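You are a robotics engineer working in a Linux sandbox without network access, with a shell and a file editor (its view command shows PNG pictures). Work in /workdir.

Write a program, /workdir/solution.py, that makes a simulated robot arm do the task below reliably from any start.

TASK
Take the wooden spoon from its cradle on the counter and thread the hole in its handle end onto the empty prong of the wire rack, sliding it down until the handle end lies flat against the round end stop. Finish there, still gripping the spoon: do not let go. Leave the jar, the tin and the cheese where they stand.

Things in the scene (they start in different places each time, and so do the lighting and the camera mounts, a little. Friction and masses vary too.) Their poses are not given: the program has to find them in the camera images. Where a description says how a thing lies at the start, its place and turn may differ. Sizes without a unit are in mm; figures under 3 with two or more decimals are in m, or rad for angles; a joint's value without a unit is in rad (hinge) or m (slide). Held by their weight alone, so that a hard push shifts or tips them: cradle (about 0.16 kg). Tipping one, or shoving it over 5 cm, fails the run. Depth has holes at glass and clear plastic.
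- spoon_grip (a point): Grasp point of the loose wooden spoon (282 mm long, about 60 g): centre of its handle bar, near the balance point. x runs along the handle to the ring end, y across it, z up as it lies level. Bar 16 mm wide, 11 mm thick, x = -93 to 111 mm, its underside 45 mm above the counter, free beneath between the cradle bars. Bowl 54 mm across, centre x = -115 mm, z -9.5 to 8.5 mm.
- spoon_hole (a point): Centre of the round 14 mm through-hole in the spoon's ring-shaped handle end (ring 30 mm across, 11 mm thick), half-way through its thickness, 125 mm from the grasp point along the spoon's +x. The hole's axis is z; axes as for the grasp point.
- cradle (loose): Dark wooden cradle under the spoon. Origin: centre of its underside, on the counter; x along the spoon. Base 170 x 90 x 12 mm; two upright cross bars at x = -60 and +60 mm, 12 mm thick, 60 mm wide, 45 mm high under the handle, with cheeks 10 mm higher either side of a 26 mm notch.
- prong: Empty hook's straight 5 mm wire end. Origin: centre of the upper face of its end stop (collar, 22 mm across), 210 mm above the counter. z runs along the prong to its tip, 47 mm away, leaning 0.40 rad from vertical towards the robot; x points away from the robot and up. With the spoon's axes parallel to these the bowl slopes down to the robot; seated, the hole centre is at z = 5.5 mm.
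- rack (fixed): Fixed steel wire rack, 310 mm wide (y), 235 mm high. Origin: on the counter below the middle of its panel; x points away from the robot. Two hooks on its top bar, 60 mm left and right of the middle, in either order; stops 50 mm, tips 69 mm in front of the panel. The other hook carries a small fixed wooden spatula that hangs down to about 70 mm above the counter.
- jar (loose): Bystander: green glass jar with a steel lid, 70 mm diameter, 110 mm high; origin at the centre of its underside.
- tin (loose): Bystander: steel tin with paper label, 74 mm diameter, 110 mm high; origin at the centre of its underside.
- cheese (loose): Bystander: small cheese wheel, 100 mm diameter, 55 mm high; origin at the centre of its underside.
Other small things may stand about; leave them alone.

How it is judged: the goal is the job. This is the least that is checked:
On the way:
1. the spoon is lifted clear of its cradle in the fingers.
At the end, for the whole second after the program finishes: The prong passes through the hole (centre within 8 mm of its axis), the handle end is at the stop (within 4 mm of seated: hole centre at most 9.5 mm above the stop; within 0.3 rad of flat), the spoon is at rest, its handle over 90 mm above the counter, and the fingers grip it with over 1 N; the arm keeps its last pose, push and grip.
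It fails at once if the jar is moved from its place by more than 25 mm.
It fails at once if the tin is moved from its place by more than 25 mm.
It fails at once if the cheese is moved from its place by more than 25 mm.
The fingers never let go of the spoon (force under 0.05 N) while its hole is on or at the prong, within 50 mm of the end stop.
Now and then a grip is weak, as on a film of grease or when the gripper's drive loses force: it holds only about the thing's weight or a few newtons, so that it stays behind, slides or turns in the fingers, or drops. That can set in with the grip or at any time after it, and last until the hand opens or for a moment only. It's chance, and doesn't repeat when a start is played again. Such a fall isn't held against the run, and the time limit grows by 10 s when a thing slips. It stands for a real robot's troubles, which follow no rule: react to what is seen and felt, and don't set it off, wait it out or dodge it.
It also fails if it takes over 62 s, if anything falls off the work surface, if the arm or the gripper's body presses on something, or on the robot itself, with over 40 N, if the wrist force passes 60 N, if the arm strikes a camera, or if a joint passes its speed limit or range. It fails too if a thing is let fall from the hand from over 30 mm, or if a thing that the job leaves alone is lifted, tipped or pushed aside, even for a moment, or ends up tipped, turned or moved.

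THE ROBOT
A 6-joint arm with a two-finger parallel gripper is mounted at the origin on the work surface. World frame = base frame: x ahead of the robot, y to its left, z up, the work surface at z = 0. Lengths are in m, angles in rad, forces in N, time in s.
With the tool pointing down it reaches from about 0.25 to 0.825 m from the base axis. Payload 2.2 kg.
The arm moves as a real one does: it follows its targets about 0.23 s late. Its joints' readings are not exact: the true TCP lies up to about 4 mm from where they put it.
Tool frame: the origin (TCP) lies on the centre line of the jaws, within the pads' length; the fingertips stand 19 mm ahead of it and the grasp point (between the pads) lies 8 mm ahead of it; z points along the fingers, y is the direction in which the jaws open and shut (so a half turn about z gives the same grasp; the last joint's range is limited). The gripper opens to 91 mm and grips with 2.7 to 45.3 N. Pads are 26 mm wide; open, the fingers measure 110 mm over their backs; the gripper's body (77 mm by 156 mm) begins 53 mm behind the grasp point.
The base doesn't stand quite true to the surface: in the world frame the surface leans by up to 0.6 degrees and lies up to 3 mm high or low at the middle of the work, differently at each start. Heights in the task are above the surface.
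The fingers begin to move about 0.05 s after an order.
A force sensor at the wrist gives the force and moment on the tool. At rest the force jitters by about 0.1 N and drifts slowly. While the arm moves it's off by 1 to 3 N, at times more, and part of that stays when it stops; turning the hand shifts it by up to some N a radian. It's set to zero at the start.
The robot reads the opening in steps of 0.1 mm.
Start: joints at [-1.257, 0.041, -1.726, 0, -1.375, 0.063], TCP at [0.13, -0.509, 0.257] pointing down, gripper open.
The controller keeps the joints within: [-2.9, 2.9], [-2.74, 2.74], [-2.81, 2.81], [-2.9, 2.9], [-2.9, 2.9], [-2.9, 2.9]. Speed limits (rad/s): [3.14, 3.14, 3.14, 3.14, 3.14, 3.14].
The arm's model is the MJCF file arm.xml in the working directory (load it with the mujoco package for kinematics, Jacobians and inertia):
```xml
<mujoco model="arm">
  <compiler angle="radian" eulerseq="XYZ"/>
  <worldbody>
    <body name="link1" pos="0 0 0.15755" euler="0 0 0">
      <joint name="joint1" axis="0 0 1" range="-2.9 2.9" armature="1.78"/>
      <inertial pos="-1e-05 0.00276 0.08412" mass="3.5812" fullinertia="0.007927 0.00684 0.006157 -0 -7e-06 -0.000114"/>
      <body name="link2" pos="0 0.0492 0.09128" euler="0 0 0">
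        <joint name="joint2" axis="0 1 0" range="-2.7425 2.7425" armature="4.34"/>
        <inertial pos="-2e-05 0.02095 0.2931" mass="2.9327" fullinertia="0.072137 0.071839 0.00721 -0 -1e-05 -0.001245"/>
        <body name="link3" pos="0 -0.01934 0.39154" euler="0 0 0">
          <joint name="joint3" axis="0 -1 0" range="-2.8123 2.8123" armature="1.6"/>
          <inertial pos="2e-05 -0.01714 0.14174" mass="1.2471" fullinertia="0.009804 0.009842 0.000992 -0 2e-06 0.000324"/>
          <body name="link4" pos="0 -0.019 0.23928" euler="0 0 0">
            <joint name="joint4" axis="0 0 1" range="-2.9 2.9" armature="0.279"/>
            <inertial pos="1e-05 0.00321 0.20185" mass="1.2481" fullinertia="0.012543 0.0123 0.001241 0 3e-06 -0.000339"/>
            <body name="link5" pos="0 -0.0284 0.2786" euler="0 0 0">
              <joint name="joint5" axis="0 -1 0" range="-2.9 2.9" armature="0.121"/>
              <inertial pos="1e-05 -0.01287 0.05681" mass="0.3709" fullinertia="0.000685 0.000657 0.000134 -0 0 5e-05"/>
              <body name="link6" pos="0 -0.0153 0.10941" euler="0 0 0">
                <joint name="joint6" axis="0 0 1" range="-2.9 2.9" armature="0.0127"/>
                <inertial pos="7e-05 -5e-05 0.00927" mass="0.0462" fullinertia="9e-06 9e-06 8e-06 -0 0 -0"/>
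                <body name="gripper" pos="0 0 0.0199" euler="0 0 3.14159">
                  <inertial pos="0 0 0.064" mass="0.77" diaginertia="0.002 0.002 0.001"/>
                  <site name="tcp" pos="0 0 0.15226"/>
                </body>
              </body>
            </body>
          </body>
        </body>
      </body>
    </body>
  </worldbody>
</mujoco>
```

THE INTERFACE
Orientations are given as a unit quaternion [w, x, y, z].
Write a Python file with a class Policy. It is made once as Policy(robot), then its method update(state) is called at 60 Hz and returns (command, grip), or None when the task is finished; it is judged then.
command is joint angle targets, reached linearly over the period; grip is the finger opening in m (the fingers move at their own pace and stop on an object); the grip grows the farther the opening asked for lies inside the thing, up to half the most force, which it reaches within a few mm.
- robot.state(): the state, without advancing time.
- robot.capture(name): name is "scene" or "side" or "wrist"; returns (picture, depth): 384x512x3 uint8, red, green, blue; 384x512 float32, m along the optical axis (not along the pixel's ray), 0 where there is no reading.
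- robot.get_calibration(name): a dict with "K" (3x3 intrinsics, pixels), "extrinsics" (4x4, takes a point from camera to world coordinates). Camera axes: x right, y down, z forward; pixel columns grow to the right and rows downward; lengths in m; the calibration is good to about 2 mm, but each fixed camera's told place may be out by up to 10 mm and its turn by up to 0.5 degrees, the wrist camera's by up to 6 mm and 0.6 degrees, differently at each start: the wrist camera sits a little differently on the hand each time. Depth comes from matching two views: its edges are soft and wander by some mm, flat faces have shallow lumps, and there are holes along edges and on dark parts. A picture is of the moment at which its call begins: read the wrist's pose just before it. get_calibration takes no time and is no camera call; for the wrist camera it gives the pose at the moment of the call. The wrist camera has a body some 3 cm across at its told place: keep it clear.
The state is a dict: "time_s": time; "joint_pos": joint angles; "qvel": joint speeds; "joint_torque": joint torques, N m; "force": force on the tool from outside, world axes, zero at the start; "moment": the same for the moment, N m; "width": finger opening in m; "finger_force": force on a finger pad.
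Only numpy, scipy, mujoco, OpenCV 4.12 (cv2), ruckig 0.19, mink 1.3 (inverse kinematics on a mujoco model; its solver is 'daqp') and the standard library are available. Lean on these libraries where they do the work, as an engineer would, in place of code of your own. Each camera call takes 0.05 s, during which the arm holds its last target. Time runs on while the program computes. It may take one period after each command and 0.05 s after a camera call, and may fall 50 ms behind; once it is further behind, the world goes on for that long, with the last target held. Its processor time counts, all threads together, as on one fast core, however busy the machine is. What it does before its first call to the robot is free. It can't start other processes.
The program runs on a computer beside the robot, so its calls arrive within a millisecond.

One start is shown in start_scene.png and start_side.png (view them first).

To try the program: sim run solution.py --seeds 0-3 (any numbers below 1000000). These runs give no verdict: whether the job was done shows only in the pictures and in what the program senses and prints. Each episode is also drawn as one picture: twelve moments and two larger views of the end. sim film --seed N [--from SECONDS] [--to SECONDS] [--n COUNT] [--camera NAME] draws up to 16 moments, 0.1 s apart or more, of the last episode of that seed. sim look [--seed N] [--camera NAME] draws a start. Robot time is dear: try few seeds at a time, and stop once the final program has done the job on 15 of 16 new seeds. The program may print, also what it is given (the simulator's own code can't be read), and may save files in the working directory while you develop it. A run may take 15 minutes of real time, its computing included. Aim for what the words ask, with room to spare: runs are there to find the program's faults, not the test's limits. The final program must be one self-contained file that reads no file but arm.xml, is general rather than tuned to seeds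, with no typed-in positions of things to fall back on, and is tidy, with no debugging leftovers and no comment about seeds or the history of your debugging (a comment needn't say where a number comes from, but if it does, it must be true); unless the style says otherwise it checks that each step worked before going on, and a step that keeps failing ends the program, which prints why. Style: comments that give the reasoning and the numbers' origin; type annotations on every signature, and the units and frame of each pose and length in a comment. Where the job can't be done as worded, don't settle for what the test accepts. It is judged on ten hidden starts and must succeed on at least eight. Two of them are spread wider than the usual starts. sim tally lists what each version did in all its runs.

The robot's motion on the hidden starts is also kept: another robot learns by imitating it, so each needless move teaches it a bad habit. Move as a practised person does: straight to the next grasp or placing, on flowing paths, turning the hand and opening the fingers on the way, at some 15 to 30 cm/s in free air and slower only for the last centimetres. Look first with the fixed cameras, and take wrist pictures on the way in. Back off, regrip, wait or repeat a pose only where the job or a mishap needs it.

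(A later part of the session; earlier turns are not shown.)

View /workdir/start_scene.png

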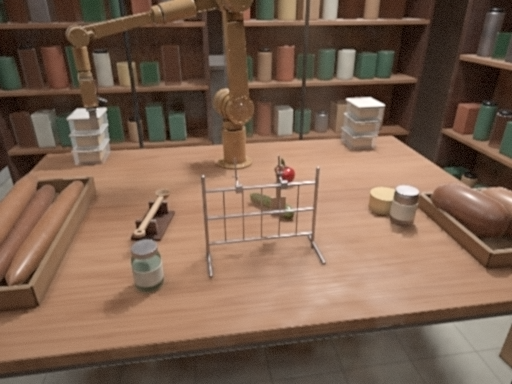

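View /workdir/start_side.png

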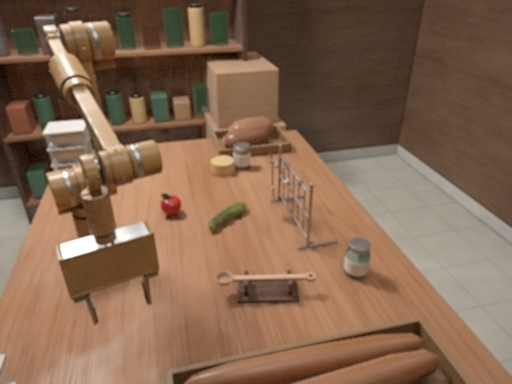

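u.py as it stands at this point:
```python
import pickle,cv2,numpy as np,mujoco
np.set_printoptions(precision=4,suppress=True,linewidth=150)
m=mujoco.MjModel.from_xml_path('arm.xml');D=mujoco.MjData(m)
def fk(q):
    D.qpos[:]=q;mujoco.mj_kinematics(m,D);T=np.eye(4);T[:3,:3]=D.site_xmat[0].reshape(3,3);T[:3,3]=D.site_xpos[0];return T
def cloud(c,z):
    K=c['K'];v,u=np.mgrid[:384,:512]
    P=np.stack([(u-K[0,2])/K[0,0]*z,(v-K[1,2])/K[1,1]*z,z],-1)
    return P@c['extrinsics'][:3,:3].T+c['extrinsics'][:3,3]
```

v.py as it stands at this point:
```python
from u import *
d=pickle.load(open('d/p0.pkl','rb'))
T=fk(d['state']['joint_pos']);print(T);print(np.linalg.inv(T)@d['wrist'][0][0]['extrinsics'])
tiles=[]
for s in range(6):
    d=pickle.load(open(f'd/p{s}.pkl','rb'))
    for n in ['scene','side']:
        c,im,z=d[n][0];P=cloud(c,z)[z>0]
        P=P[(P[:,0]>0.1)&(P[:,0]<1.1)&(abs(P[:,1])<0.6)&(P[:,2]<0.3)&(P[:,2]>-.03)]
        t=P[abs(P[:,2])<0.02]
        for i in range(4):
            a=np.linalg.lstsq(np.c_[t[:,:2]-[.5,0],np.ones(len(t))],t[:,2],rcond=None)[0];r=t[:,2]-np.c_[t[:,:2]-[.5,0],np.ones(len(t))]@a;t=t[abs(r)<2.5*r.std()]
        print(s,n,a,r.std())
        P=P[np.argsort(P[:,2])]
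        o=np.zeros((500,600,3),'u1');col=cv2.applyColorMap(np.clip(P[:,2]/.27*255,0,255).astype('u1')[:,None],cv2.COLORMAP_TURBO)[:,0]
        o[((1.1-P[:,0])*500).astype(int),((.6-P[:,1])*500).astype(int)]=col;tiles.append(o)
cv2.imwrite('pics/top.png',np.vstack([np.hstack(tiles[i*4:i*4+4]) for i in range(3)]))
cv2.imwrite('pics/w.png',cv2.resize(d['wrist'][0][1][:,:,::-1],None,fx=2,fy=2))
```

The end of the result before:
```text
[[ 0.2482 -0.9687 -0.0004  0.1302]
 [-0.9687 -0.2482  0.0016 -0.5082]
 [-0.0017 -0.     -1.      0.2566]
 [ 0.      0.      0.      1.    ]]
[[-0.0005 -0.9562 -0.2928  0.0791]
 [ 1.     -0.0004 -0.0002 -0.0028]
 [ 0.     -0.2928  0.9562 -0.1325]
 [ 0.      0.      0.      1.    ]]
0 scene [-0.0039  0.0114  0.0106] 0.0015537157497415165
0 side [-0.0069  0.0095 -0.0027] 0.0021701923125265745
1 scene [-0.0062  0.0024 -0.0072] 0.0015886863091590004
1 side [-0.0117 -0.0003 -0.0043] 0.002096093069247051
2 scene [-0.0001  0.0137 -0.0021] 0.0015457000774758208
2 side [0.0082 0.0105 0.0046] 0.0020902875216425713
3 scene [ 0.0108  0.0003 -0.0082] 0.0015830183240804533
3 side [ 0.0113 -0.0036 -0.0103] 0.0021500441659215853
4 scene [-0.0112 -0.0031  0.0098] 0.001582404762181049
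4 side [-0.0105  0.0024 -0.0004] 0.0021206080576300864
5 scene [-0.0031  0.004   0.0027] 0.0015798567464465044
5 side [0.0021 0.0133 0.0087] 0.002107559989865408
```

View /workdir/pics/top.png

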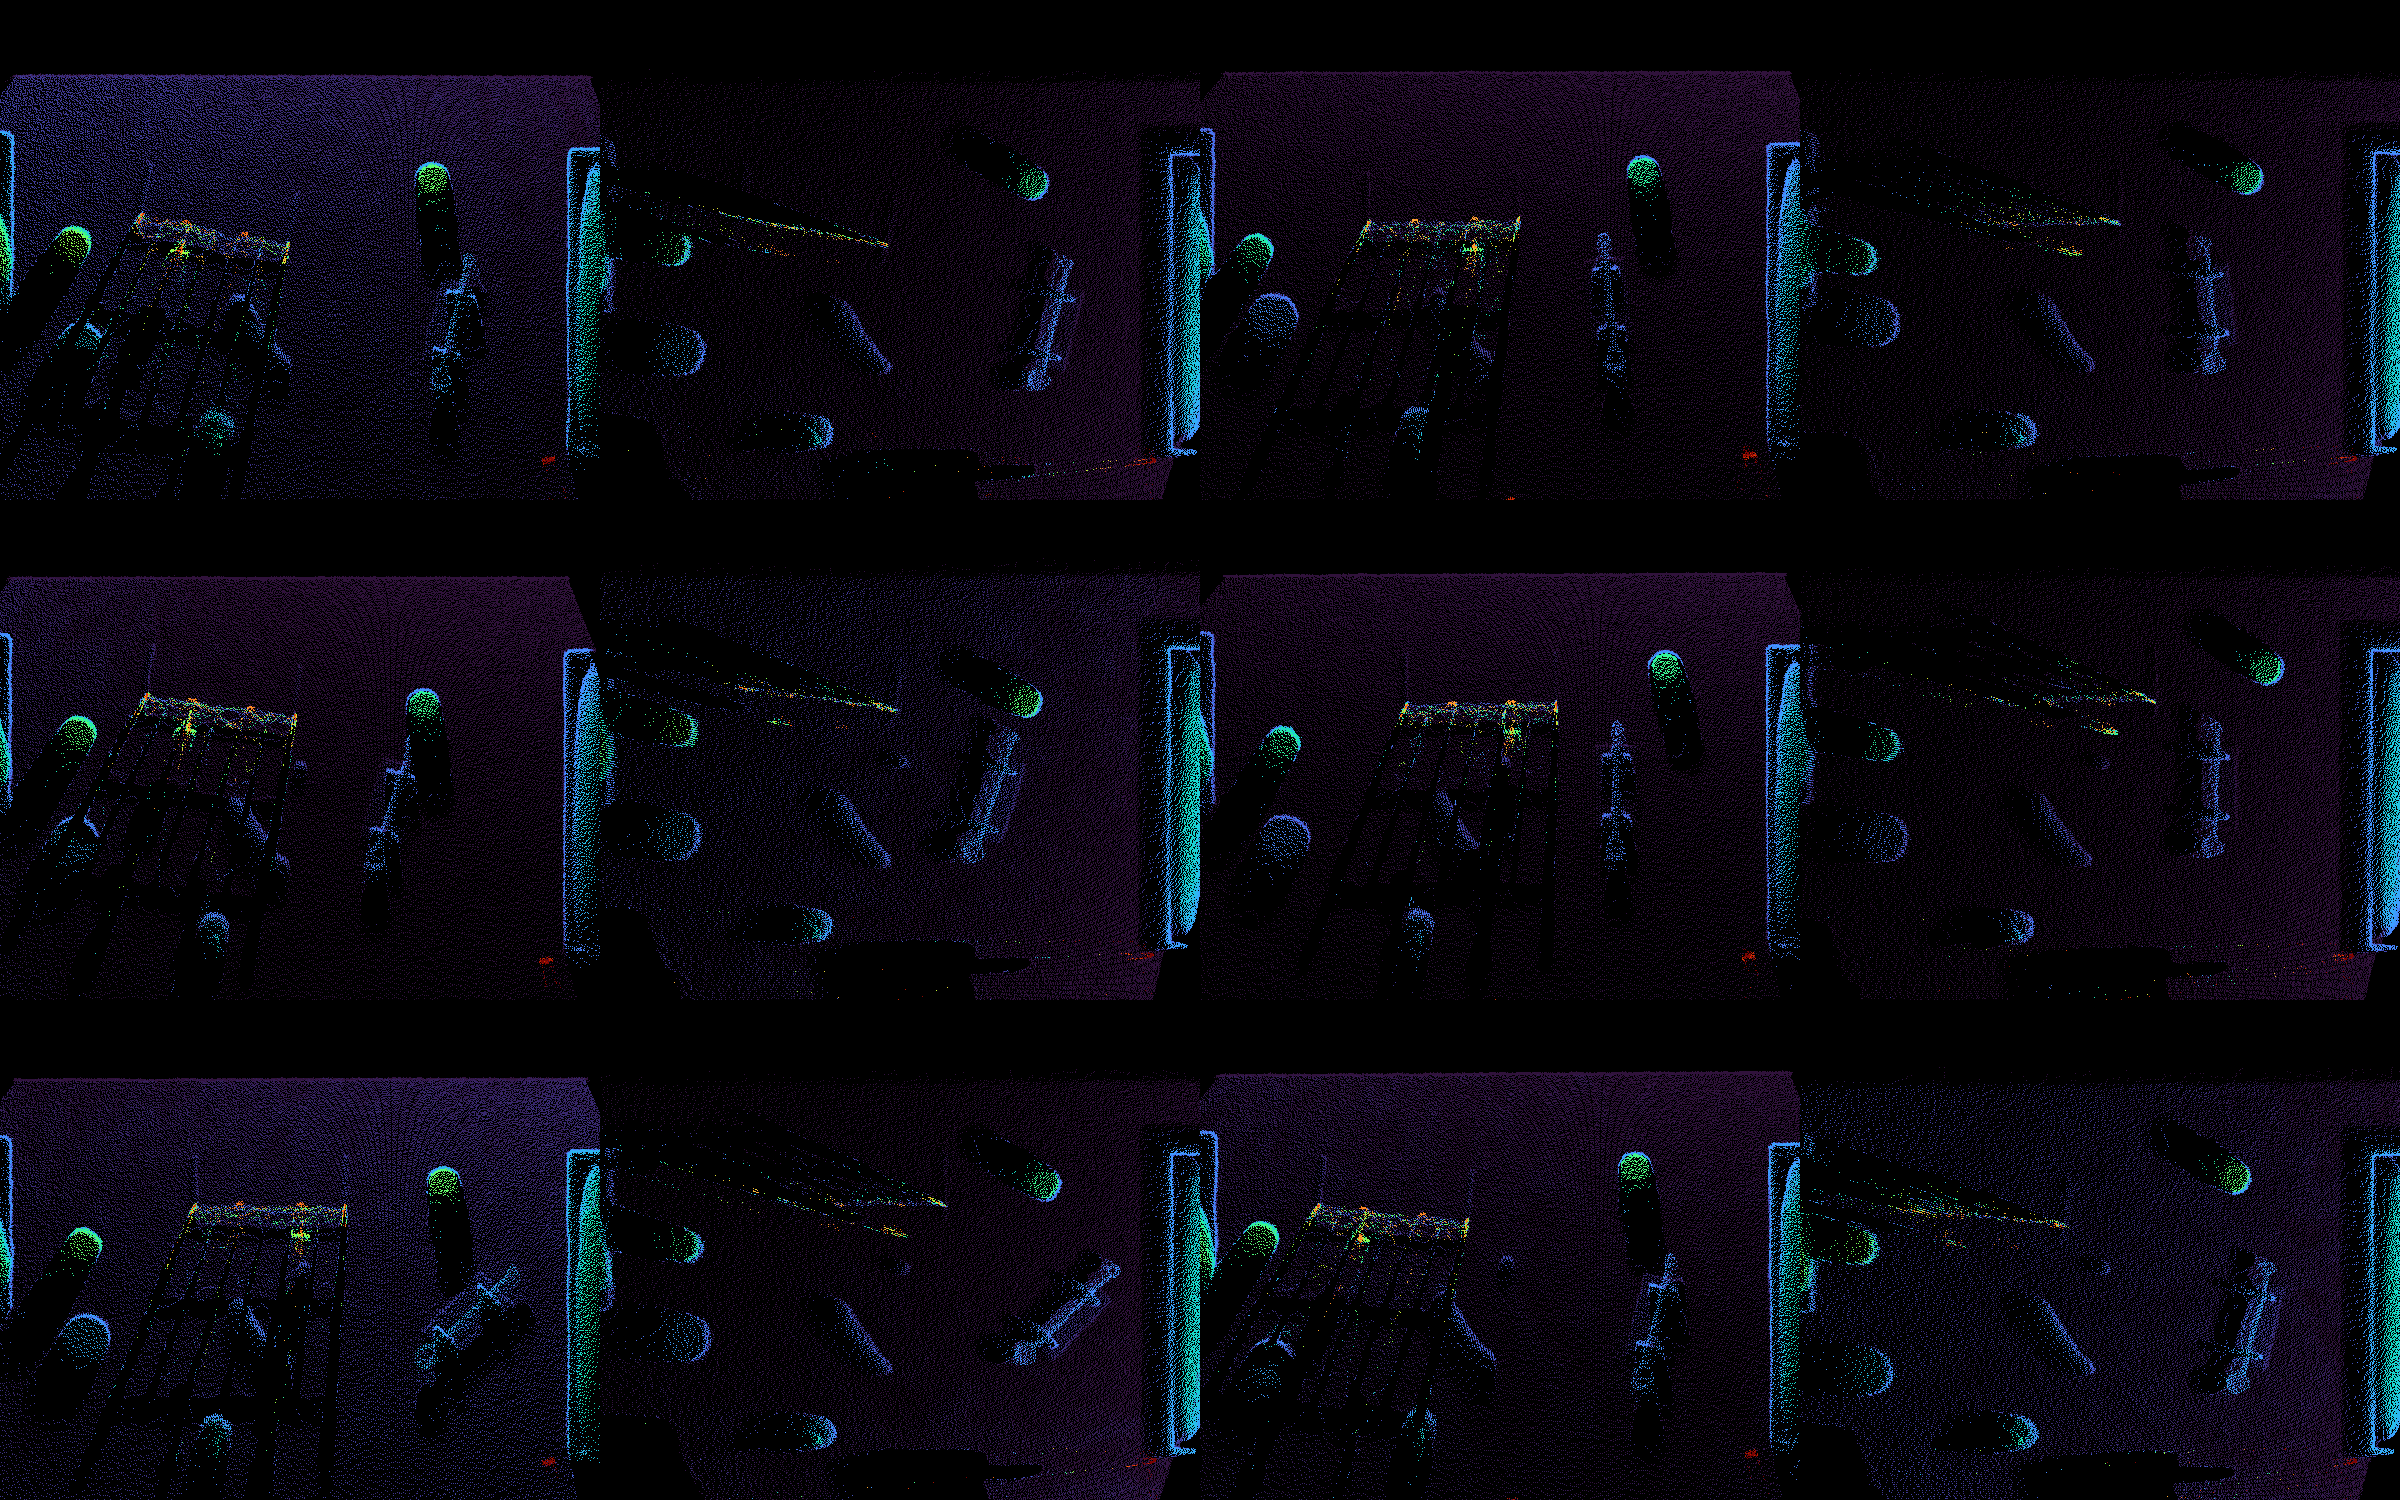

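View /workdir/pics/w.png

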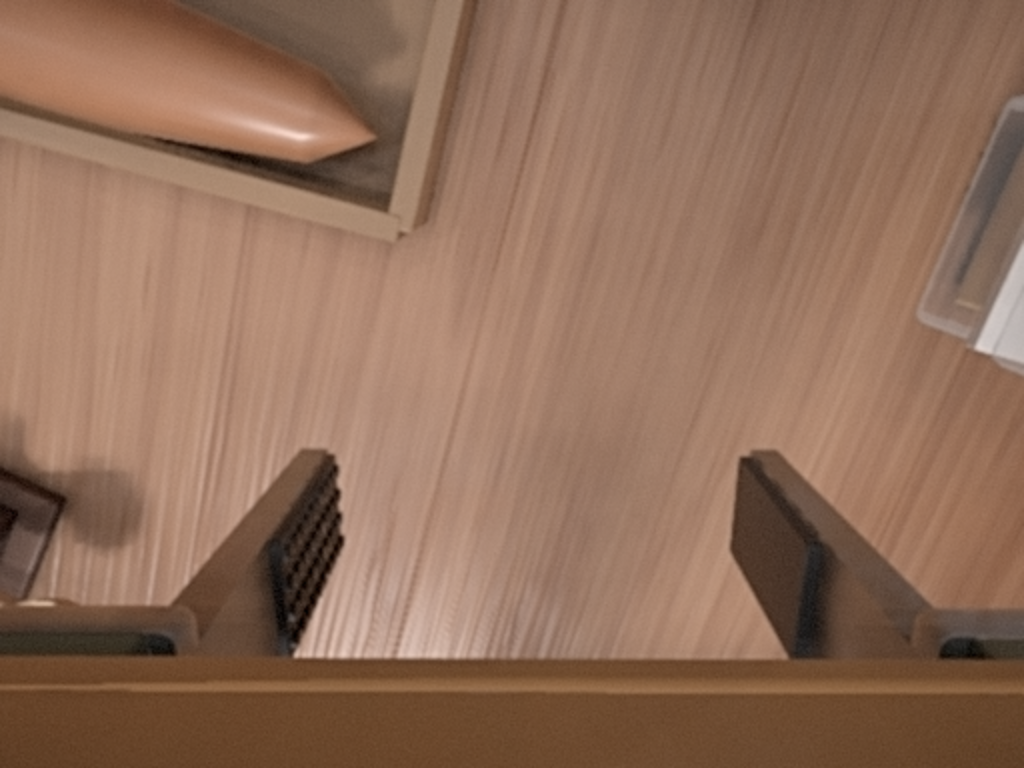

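```bash
cd /workdir; cat > v.py <<'E'
from u import *
def lev(c,z):
    P=cloud(c,z)[z>0]
    P=P[(P[:,0]>0.1)&(P[:,0]<1.1)&(abs(P[:,1])<0.6)&(P[:,2]<0.3)&(P[:,2]>-.03)]
    t=P[abs(P[:,2])<0.025]
    for i in range(4):
        A=np.c_[t[:,:2],np.ones(len(t))];a=np.linalg.lstsq(A,t[:,2],rcond=None)[0];r=t[:,2]-A@a;t=t[abs(r)<2.5*r.std()]
    P[:,2]-=P[:,:2]@a[:2]+a[2];return P
rng=np.random.default_rng(0)
F=np.zeros((2,600,1600,3),'u1')
for s in range(12):
    d=pickle.load(open(f'd/p{s}.pkl','rb'))
    Ps=[lev(d[n][0][0],d[n][0][2]) for n in ['scene','side']]
    P=Ps[0];Q=P[(P[:,2]>.14)&(P[:,2]<.24)&(P[:,0]>.3)&(abs(P[:,1])<.45)]
    best=(0,)
    for a in np.arange(-.6,.6,.01):
        x=Q[:,:2]@[np.cos(a),np.sin(a)];h=np.convolve(np.bincount((x*1000).astype(int)),np.ones(10),'same')
        if h.max()>best[0]:best=(h.max(),a,h.argmax()/1000)
    _,a,x0=best;R=np.array([[np.cos(a),-np.sin(a),0],[np.sin(a),np.cos(a),0],[0,0,1]])
    L=Q@R;y=L[abs(L[:,0]-x0)<.008,1];lo,hi=np.percentile(y,[1,99]);o=R@[x0,(lo+hi)/2,0]
    print(s,best,len(Q),hi-lo,o)
    for k in range(2):
        L=(Ps[k]-o)@R;L=L[(abs(L[:,1])<.199)&(L[:,0]>-.12)&(L[:,0]<.15)&(L[:,2]>0.004)&(L[:,2]<.299)]
        col=cv2.applyColorMap(np.clip((L[:,0]+.12)/.15*255,0,255).astype('u1')[:,None],cv2.COLORMAP_TURBO)[:,0]
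        if s<6:
          F[k,((.3-L[:,2])*2000).astype(int),((.2-L[:,1])*2000).astype(int)]=col
          F[k,((.3-L[:,2])*2000).astype(int),((.6+L[:,0])*2000).astype(int)]=col
cv2.imwrite('pics/top.png',cv2.dilate(np.vstack(F),np.ones((2,2))))
E
python v.py
```

View /workdir/pics/top.png

```text
0 (np.float64(111.0), np.float64(-0.1799999999999996), np.float64(0.6)) 406 0.3054793298949956 [0.641 0.171 0.   ]
1 (np.float64(148.0), np.float64(0.030000000000000582), np.float64(0.661)) 508 0.30597079080571143 [0.6579 0.1142 0.    ]
2 (np.float64(170.0), np.float64(-0.12999999999999956), np.float64(0.663)) 525 0.30522380448869924 [0.6894 0.1587 0.    ]
3 (np.float64(164.0), np.float64(5.551115123125783e-16), np.float64(0.692)) 490 0.3028722983308235 [0.692  0.0377 0.    ]
4 (np.float64(142.0), np.float64(5.551115123125783e-16), np.float64(0.688)) 453 0.30582639016631075 [0.688  0.0617 0.    ]
5 (np.float64(113.0), np.float64(-0.08999999999999952), np.float64(0.652)) 467 0.3052030457821906 [0.6742 0.2164 0.    ]
6 (np.float64(118.0), np.float64(0.14000000000000068), np.float64(0.603)) 408 0.3078028828109517 [0.5967 0.0872 0.    ]
7 (np.float64(116.0), np.float64(-0.09999999999999953), np.float64(0.609)) 414 0.30348048656706267 [0.6221 0.0998 0.    ]
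8 (np.float64(155.0), np.float64(-0.09999999999999953), np.float64(0.692)) 491 0.3062512905046998 [0.7092 0.137  0.    ]
9 (np.float64(130.0), np.float64(-0.1599999999999996), np.float64(0.581)) 417 0.30478733669312125 [0.606  0.1081 0.    ]
10 (np.float64(114.0), np.float64(-0.0599999999999995), np.float64(0.661)) 431 0.3021778018629992 [0.6663 0.0677 0.    ]
11 (np.float64(150.0), np.float64(0.020000000000000573), np.float64(0.686)) 495 0.3069388288944083 [ 0.6865 -0.0182  0.    ]
```

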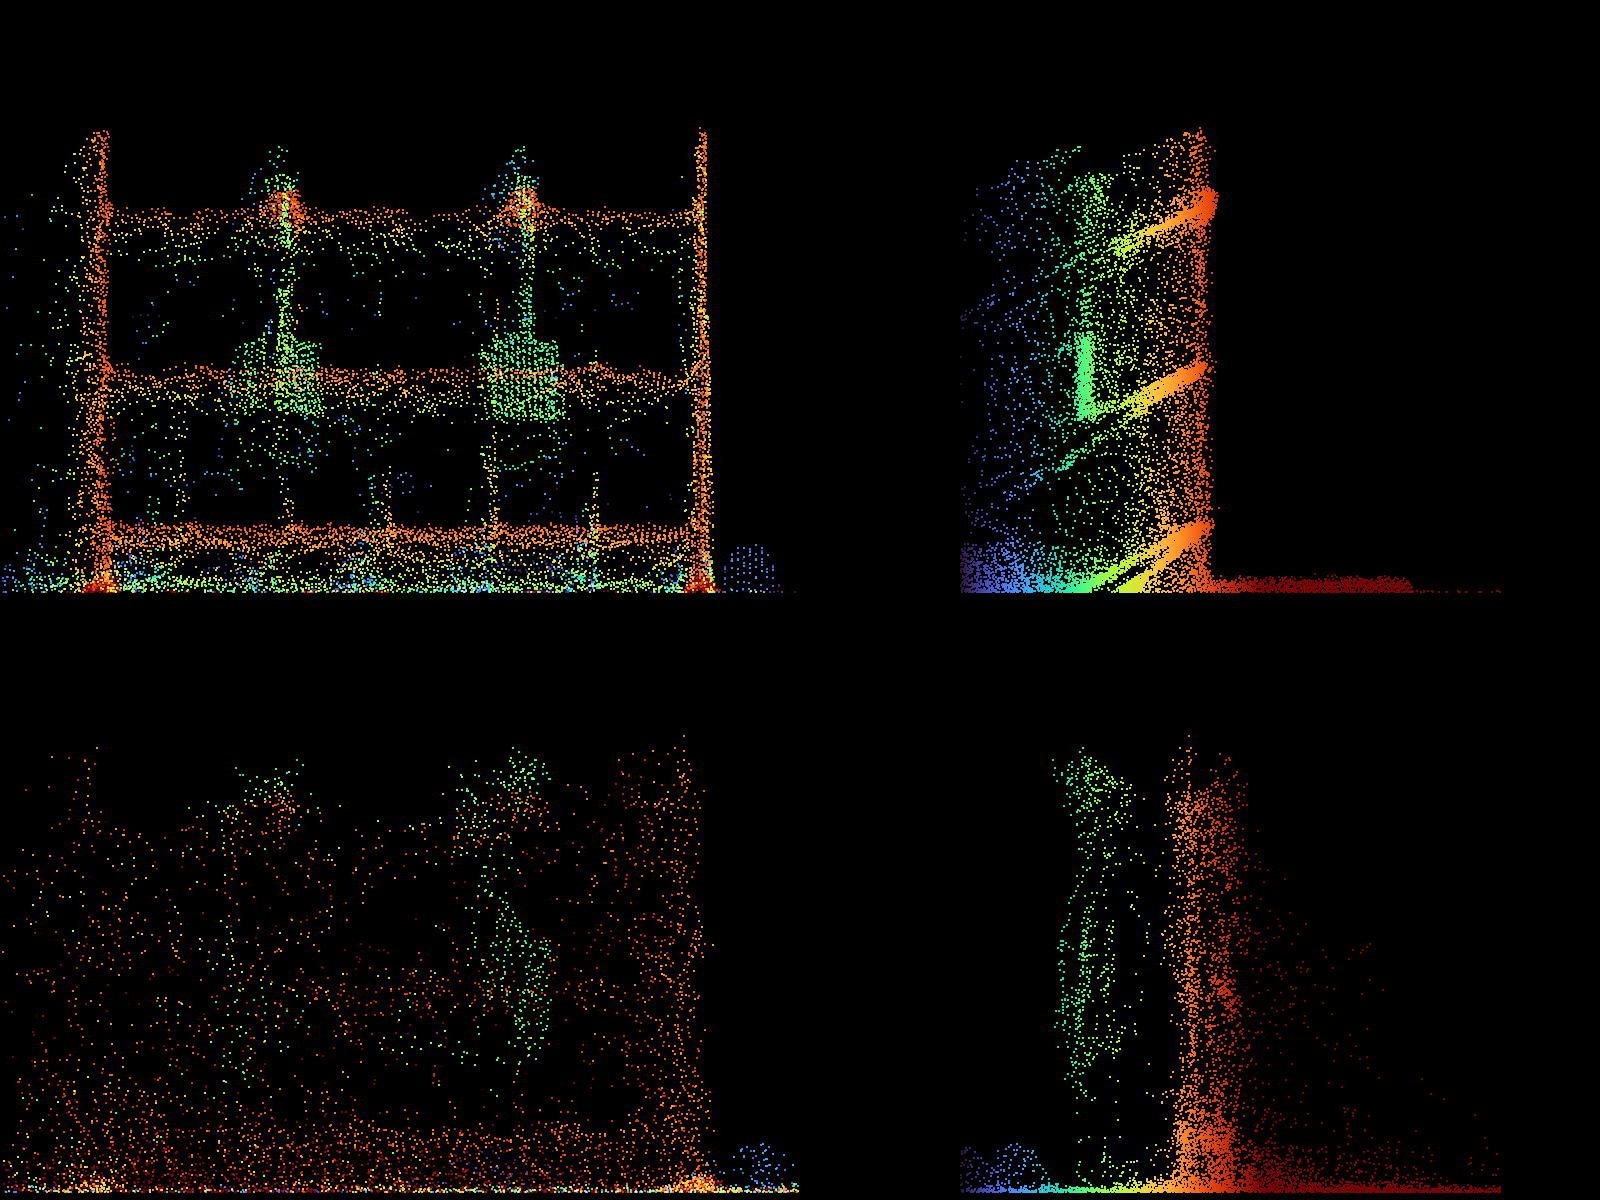

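```bash
cd /workdir; cat > ex.py <<'E'
import numpy as np, cv2, mujoco, mink, pickle, time
from scipy.spatial.transform import Rotation as Rot
def rot(yaw,pitch=0.): return Rot.from_euler('ZY',[yaw,-pitch]).as_matrix()
def cloud(c,z):
    K=c['K'];v,u=np.mgrid[:384,:512]
    P=np.stack([(u-K[0,2])/K[0,0]*z,(v-K[1,2])/K[1,1]*z,z],-1)
    return P@c['extrinsics'][:3,:3].T+c['extrinsics'][:3,3]
def lev(c,z):
    P=cloud(c,z);P[z==0]=np.nan
    t=P[::4,::4].reshape(-1,3);t=t[(t[:,0]>.1)&(t[:,0]<1)&(abs(t[:,1])<.6)&(abs(t[:,2])<.025)]
    for i in range(4):
        A=np.c_[t[:,:2],np.ones(len(t))];a=np.linalg.lstsq(A,t[:,2],rcond=None)[0];r=t[:,2]-A@a;t=t[abs(r)<2.5*r.std()]
    P[...,2]-=P[...,:2]@a[:2]+a[2];return P,a
def rack(P):
    P=P.reshape(-1,3);Q=P[(P[:,2]>.14)&(P[:,2]<.24)&(P[:,0]>.3)&(abs(P[:,1])<.45)]
    best=(0,)
    for a in np.arange(-.6,.6,.01):
        x=Q[:,:2]@[np.cos(a),np.sin(a)];h=np.convolve(np.bincount((x*1000).astype(int)),np.ones(10),'same')
        if h.max()>best[0]:best=(h.max(),a,h.argmax()/1000)
    _,a,x0=best;R=rot(a)
    L=Q@R;y=L[abs(L[:,0]-x0)<.008,1];lo,hi=np.percentile(y,[1,99]);o=R@[x0,(lo+hi)/2,0]
    L=(P-o)@R
    n=[np.sum(np.all(abs(L-[-.057,y,.125])<[.015,.025,.045],1)) for y in(-.06,.06)]
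    print(n)
    return o+R@[-.05,(-.06,.06)[int(np.argmin(n))],.21],a
def spoon(c,P,pl):
    g=.004;X,Y=np.meshgrid(np.arange(.15,.9,g),np.arange(-.65,.5,g))
    W=np.stack([X,Y,.054+pl[0]*X+pl[1]*Y+pl[2]],-1);C=(W-c['extrinsics'][:3,3])@c['extrinsics'][:3,:3]@c['K'].T
    m=(abs(P[...,2]-.052)<.015).astype('f4')
    M=cv2.remap(m,(C[...,0]/C[...,2]).astype('f4'),(C[...,1]/C[...,2]).astype('f4'),cv2.INTER_LINEAR)
    u,v=np.meshgrid(np.arange(-40,41)*g,np.arange(-40,41)*g);res=[]
    for a in np.arange(-np.pi,np.pi,np.pi/45):
        x=u*np.cos(a)+v*np.sin(a);y=-u*np.sin(a)+v*np.cos(a)
        sd=np.minimum.reduce([np.maximum(abs(y)-.008,abs(x-.009)-.102),np.hypot(x+.115,y)-.027,np.hypot(x-.125,y)-.015])
        i=sd<0;o=(sd>.004)&(sd<.02)
        S=cv2.filter2D(M,-1,(i/i.sum()-o/o.sum()).astype('f4'));_,mx,_,l=cv2.minMaxLoc(S);res.append((mx,X[l[1],l[0]],Y[l[1],l[0]],a))
    return max(res)
class Policy:
    def __init__(s,robot):
        s.r=robot;s.m=mujoco.MjModel.from_xml_path('arm.xml');s.c=mink.Configuration(s.m)
        s.task=mink.FrameTask('tcp','site',1.,.3);s.g=s.run();s.log=[];s.ims=[];s.grip=.091
    def cap(s,n):
        st=s.r.state();c=s.r.get_calibration(n);im,z=s.r.capture(n);s.ims.append((n,st,c,im,z));return c,im,z
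    def ik(s,p):
        R=rot(p[3],p[4])@np.diag([1,-1,-1.]);T=np.eye(4);T[:3,:3]=R;T[:3,3]=p[:3]-R[:,2]*.008
        s.task.set_target(mink.SE3.from_matrix(T))
        for i in range(2): s.c.integrate_inplace(mink.solve_ik(s.c,[s.task],1.,'daqp',1e-6),1.)
        return s.c.q.copy()
    def go(s,p,T,every=0,hold=.4):
        p0=s.p.copy();n=int(T*60);p=np.array(p)
        for i in range(1,n+1+int(hold*60)):
            u=min(1,i/n);s.p=p0+(p-p0)*u**3*(10-15*u+6*u*u);yield
            if every and i%every==0:s.cap('wrist')
    def run(s):
        c,im,z=s.cap('scene');P,a=lev(c,z);pr,ry=rack(P)
        c,im,z=s.cap('side');P,a=lev(c,z);sc,x,y,yaw=spoon(c,P,a);print(pr,ry,sc,x,y,yaw,s.r.state()['time_s'])
        s.cap('wrist')
        s.c.update(s.r.state()['joint_pos']);T=s.c.get_transform_frame_to_world('tcp','site').as_matrix()
        s.p=np.r_[T[:3,3]+T[:3,2]*.008,np.arctan2(T[1,0],T[0,0]),0]
        th=.22;off=.022
        g=np.r_[np.array([x,y,.05])+rot(yaw)[:,0]*off,yaw,th];s.grip=.06
        yield from s.go(g+[0,0,.12,0,0],2,20)
        yield from s.go(g+[0,0,.05,0,0],1,20)
        c,im,z=s.cap('wrist');P=cloud(c,z)[z>0];L=(P-[x,y,0])@rot(yaw);L=L[(abs(L[:,2]-.054)<.008)&(abs(L[:,1])<.04)]
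        A=L[(abs(L[:,0])<.035)];dy=np.median(A[:,1]);dx=np.percentile(L[:,0],99.5)-.138;h=np.median(A[:,2]);print(dx,dy,h)
        g[:3]+=rot(yaw)@[dx,dy,h-.056]
        yield from s.go(g,1,20);s.grip=0.005
        yield from s.go(g,.6,20)
        yield from s.go(g+[0,0,.1,0,0],1,30)
        R=rot(ry,.4)
        def at(o): return np.r_[pr+R@(np.array(o)+[off-.125,0,0]),ry,th+.4]
        yield from s.go(at([0,-.17,.1]),1.6,30)
        yield from s.go(at([0,-.05,.085]),1.,15)
        yield from s.go(at([0,0,.075]),1.,15)
        s.cap('side');s.cap('scene')
        pickle.dump((s.log,s.ims,pr,ry),open('d/last.pkl','wb'))
    def update(s,st):
        try: next(s.g)
        except StopIteration: return None
        q=s.ik(s.p);s.log.append((st,q,s.p.copy()));return q,s.grip
E
python - <<'E'
from ex import *
for s in range(12):
    d=pickle.load(open(f'd/p{s}.pkl','rb'))
    for n in ['side','scene']:
        c,im,z=d[n][0];t=time.time();P,a=lev(c,z);print(s,n,np.round(spoon(c,P,a),3),time.time()-t)
    rack(P)
E
for s in 0 1; do sim run ex.py --seeds $s; mv d/last.pkl d/e$s.pkl; done; ls pics
```

```text
0 side [ 0.783  0.454 -0.306 -0.279] 0.8075668811798096
0 scene [ 0.659  0.454 -0.306 -0.209] 0.790163516998291
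[np.int64(1), np.int64(144)]
1 side [ 0.783  0.486 -0.226  0.07 ] 0.6333606243133545
1 scene [ 0.644  0.494 -0.218  0.07 ] 0.47672486305236816
[np.int64(216), np.int64(4)]
2 side [ 0.845  0.506 -0.186 -0.349] 0.49482250213623047
2 scene [ 0.655  0.49  -0.182 -0.279] 0.7619502544403076
[np.int64(8), np.int64(186)]
3 side [ 0.778  0.522 -0.23  -0.07 ] 0.8191254138946533
3 scene [ 0.627  0.518 -0.234  0.   ] 0.8289532661437988
[np.int64(207), np.int64(0)]
4 side [ 0.829  0.47  -0.334 -0.838] 0.8154785633087158
4 scene [ 0.728  0.47  -0.334 -0.768] 0.8070201873779297
[np.int64(216), np.int64(0)]
5 side [ 0.827  0.442 -0.306 -0.279] 0.7874884605407715
5 scene [ 0.69   0.458 -0.31  -0.209] 0.7891576290130615
[np.int64(3), np.int64(155)]
6 side [ 0.799  0.434 -0.206 -0.14 ] 0.7901906967163086
6 scene [ 0.63   0.434 -0.21  -0.14 ] 0.7901725769042969
[np.int64(1), np.int64(134)]
7 side [ 0.759  0.426 -0.118 -0.14 ] 0.7804510593414307
7 scene [ 0.689  0.434 -0.11  -0.14 ] 0.7791857719421387
[np.int64(174), np.int64(5)]
8 side [ 0.781  0.534 -0.126  0.07 ] 0.6933724880218506
8 scene [ 0.661  0.542 -0.114  0.14 ] 0.7775359153747559
[np.int64(221), np.int64(15)]
9 side [ 0.84   0.41  -0.334  0.   ] 0.780785083770752
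9 scene [ 0.685  0.418 -0.338  0.   ] 0.6378352642059326
[np.int64(2), np.int64(132)]
10 side [ 0.831  0.542 -0.198  0.   ] 0.4598217010498047
10 scene [ 0.654  0.546 -0.198  0.   ] 0.45101165771484375
[np.int64(196), np.int64(0)]
11 side [ 0.795  0.346 -0.322 -0.838] 0.5880706310272217
11 scene [ 0.751  0.354 -0.334 -0.838] 0.6707217693328857
[np.int64(178), np.int64(3)]
seed 0: ran (15.93 s, 0.23 s of it while the program computed)
  peaks (forces smoothed over 0.04 s; joint_speed as a share of its limit): {'wrist_N': 1.47, 'joint_speed': 0.31}
  printed:
    [np.int64(1), np.int64(144)]
    [0.58103929 0.12094001 0.21      ] -0.1799999999999996 0.7976205348968506 0.4500000000000003 -0.3059999999999997 -0.2792526803190887 0.3333
    0.0016224645447167896 -0.001512733449877144 0.060402350148134165
seed 0 drawn, picture: /workdir/pics/film_17_0.png
1 run
seed 1: ran (15.83 s, 0.13 s of it while the program computed)
  peaks (forces smoothed over 0.04 s; joint_speed as a share of its limit): {'wrist_N': 1.53, 'joint_speed': 0.25}
  printed:
    [np.int64(216), np.int64(4)]
    [0.60609228 0.17270733 0.21      ] 0.030000000000000582 0.7715974450111389 0.4900000000000003 -0.22599999999999965 0.06981317007977772 0.2333
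    -0.004856857168563322 0.011801054788907498 0.05989268534347679
seed 1 drawn, picture: /workdir/pics/film_18_1.png
1 run
all_scene.png
all_side.png
dep.png
film_17_0.png
film_18_1.png
top.png
w.png
```

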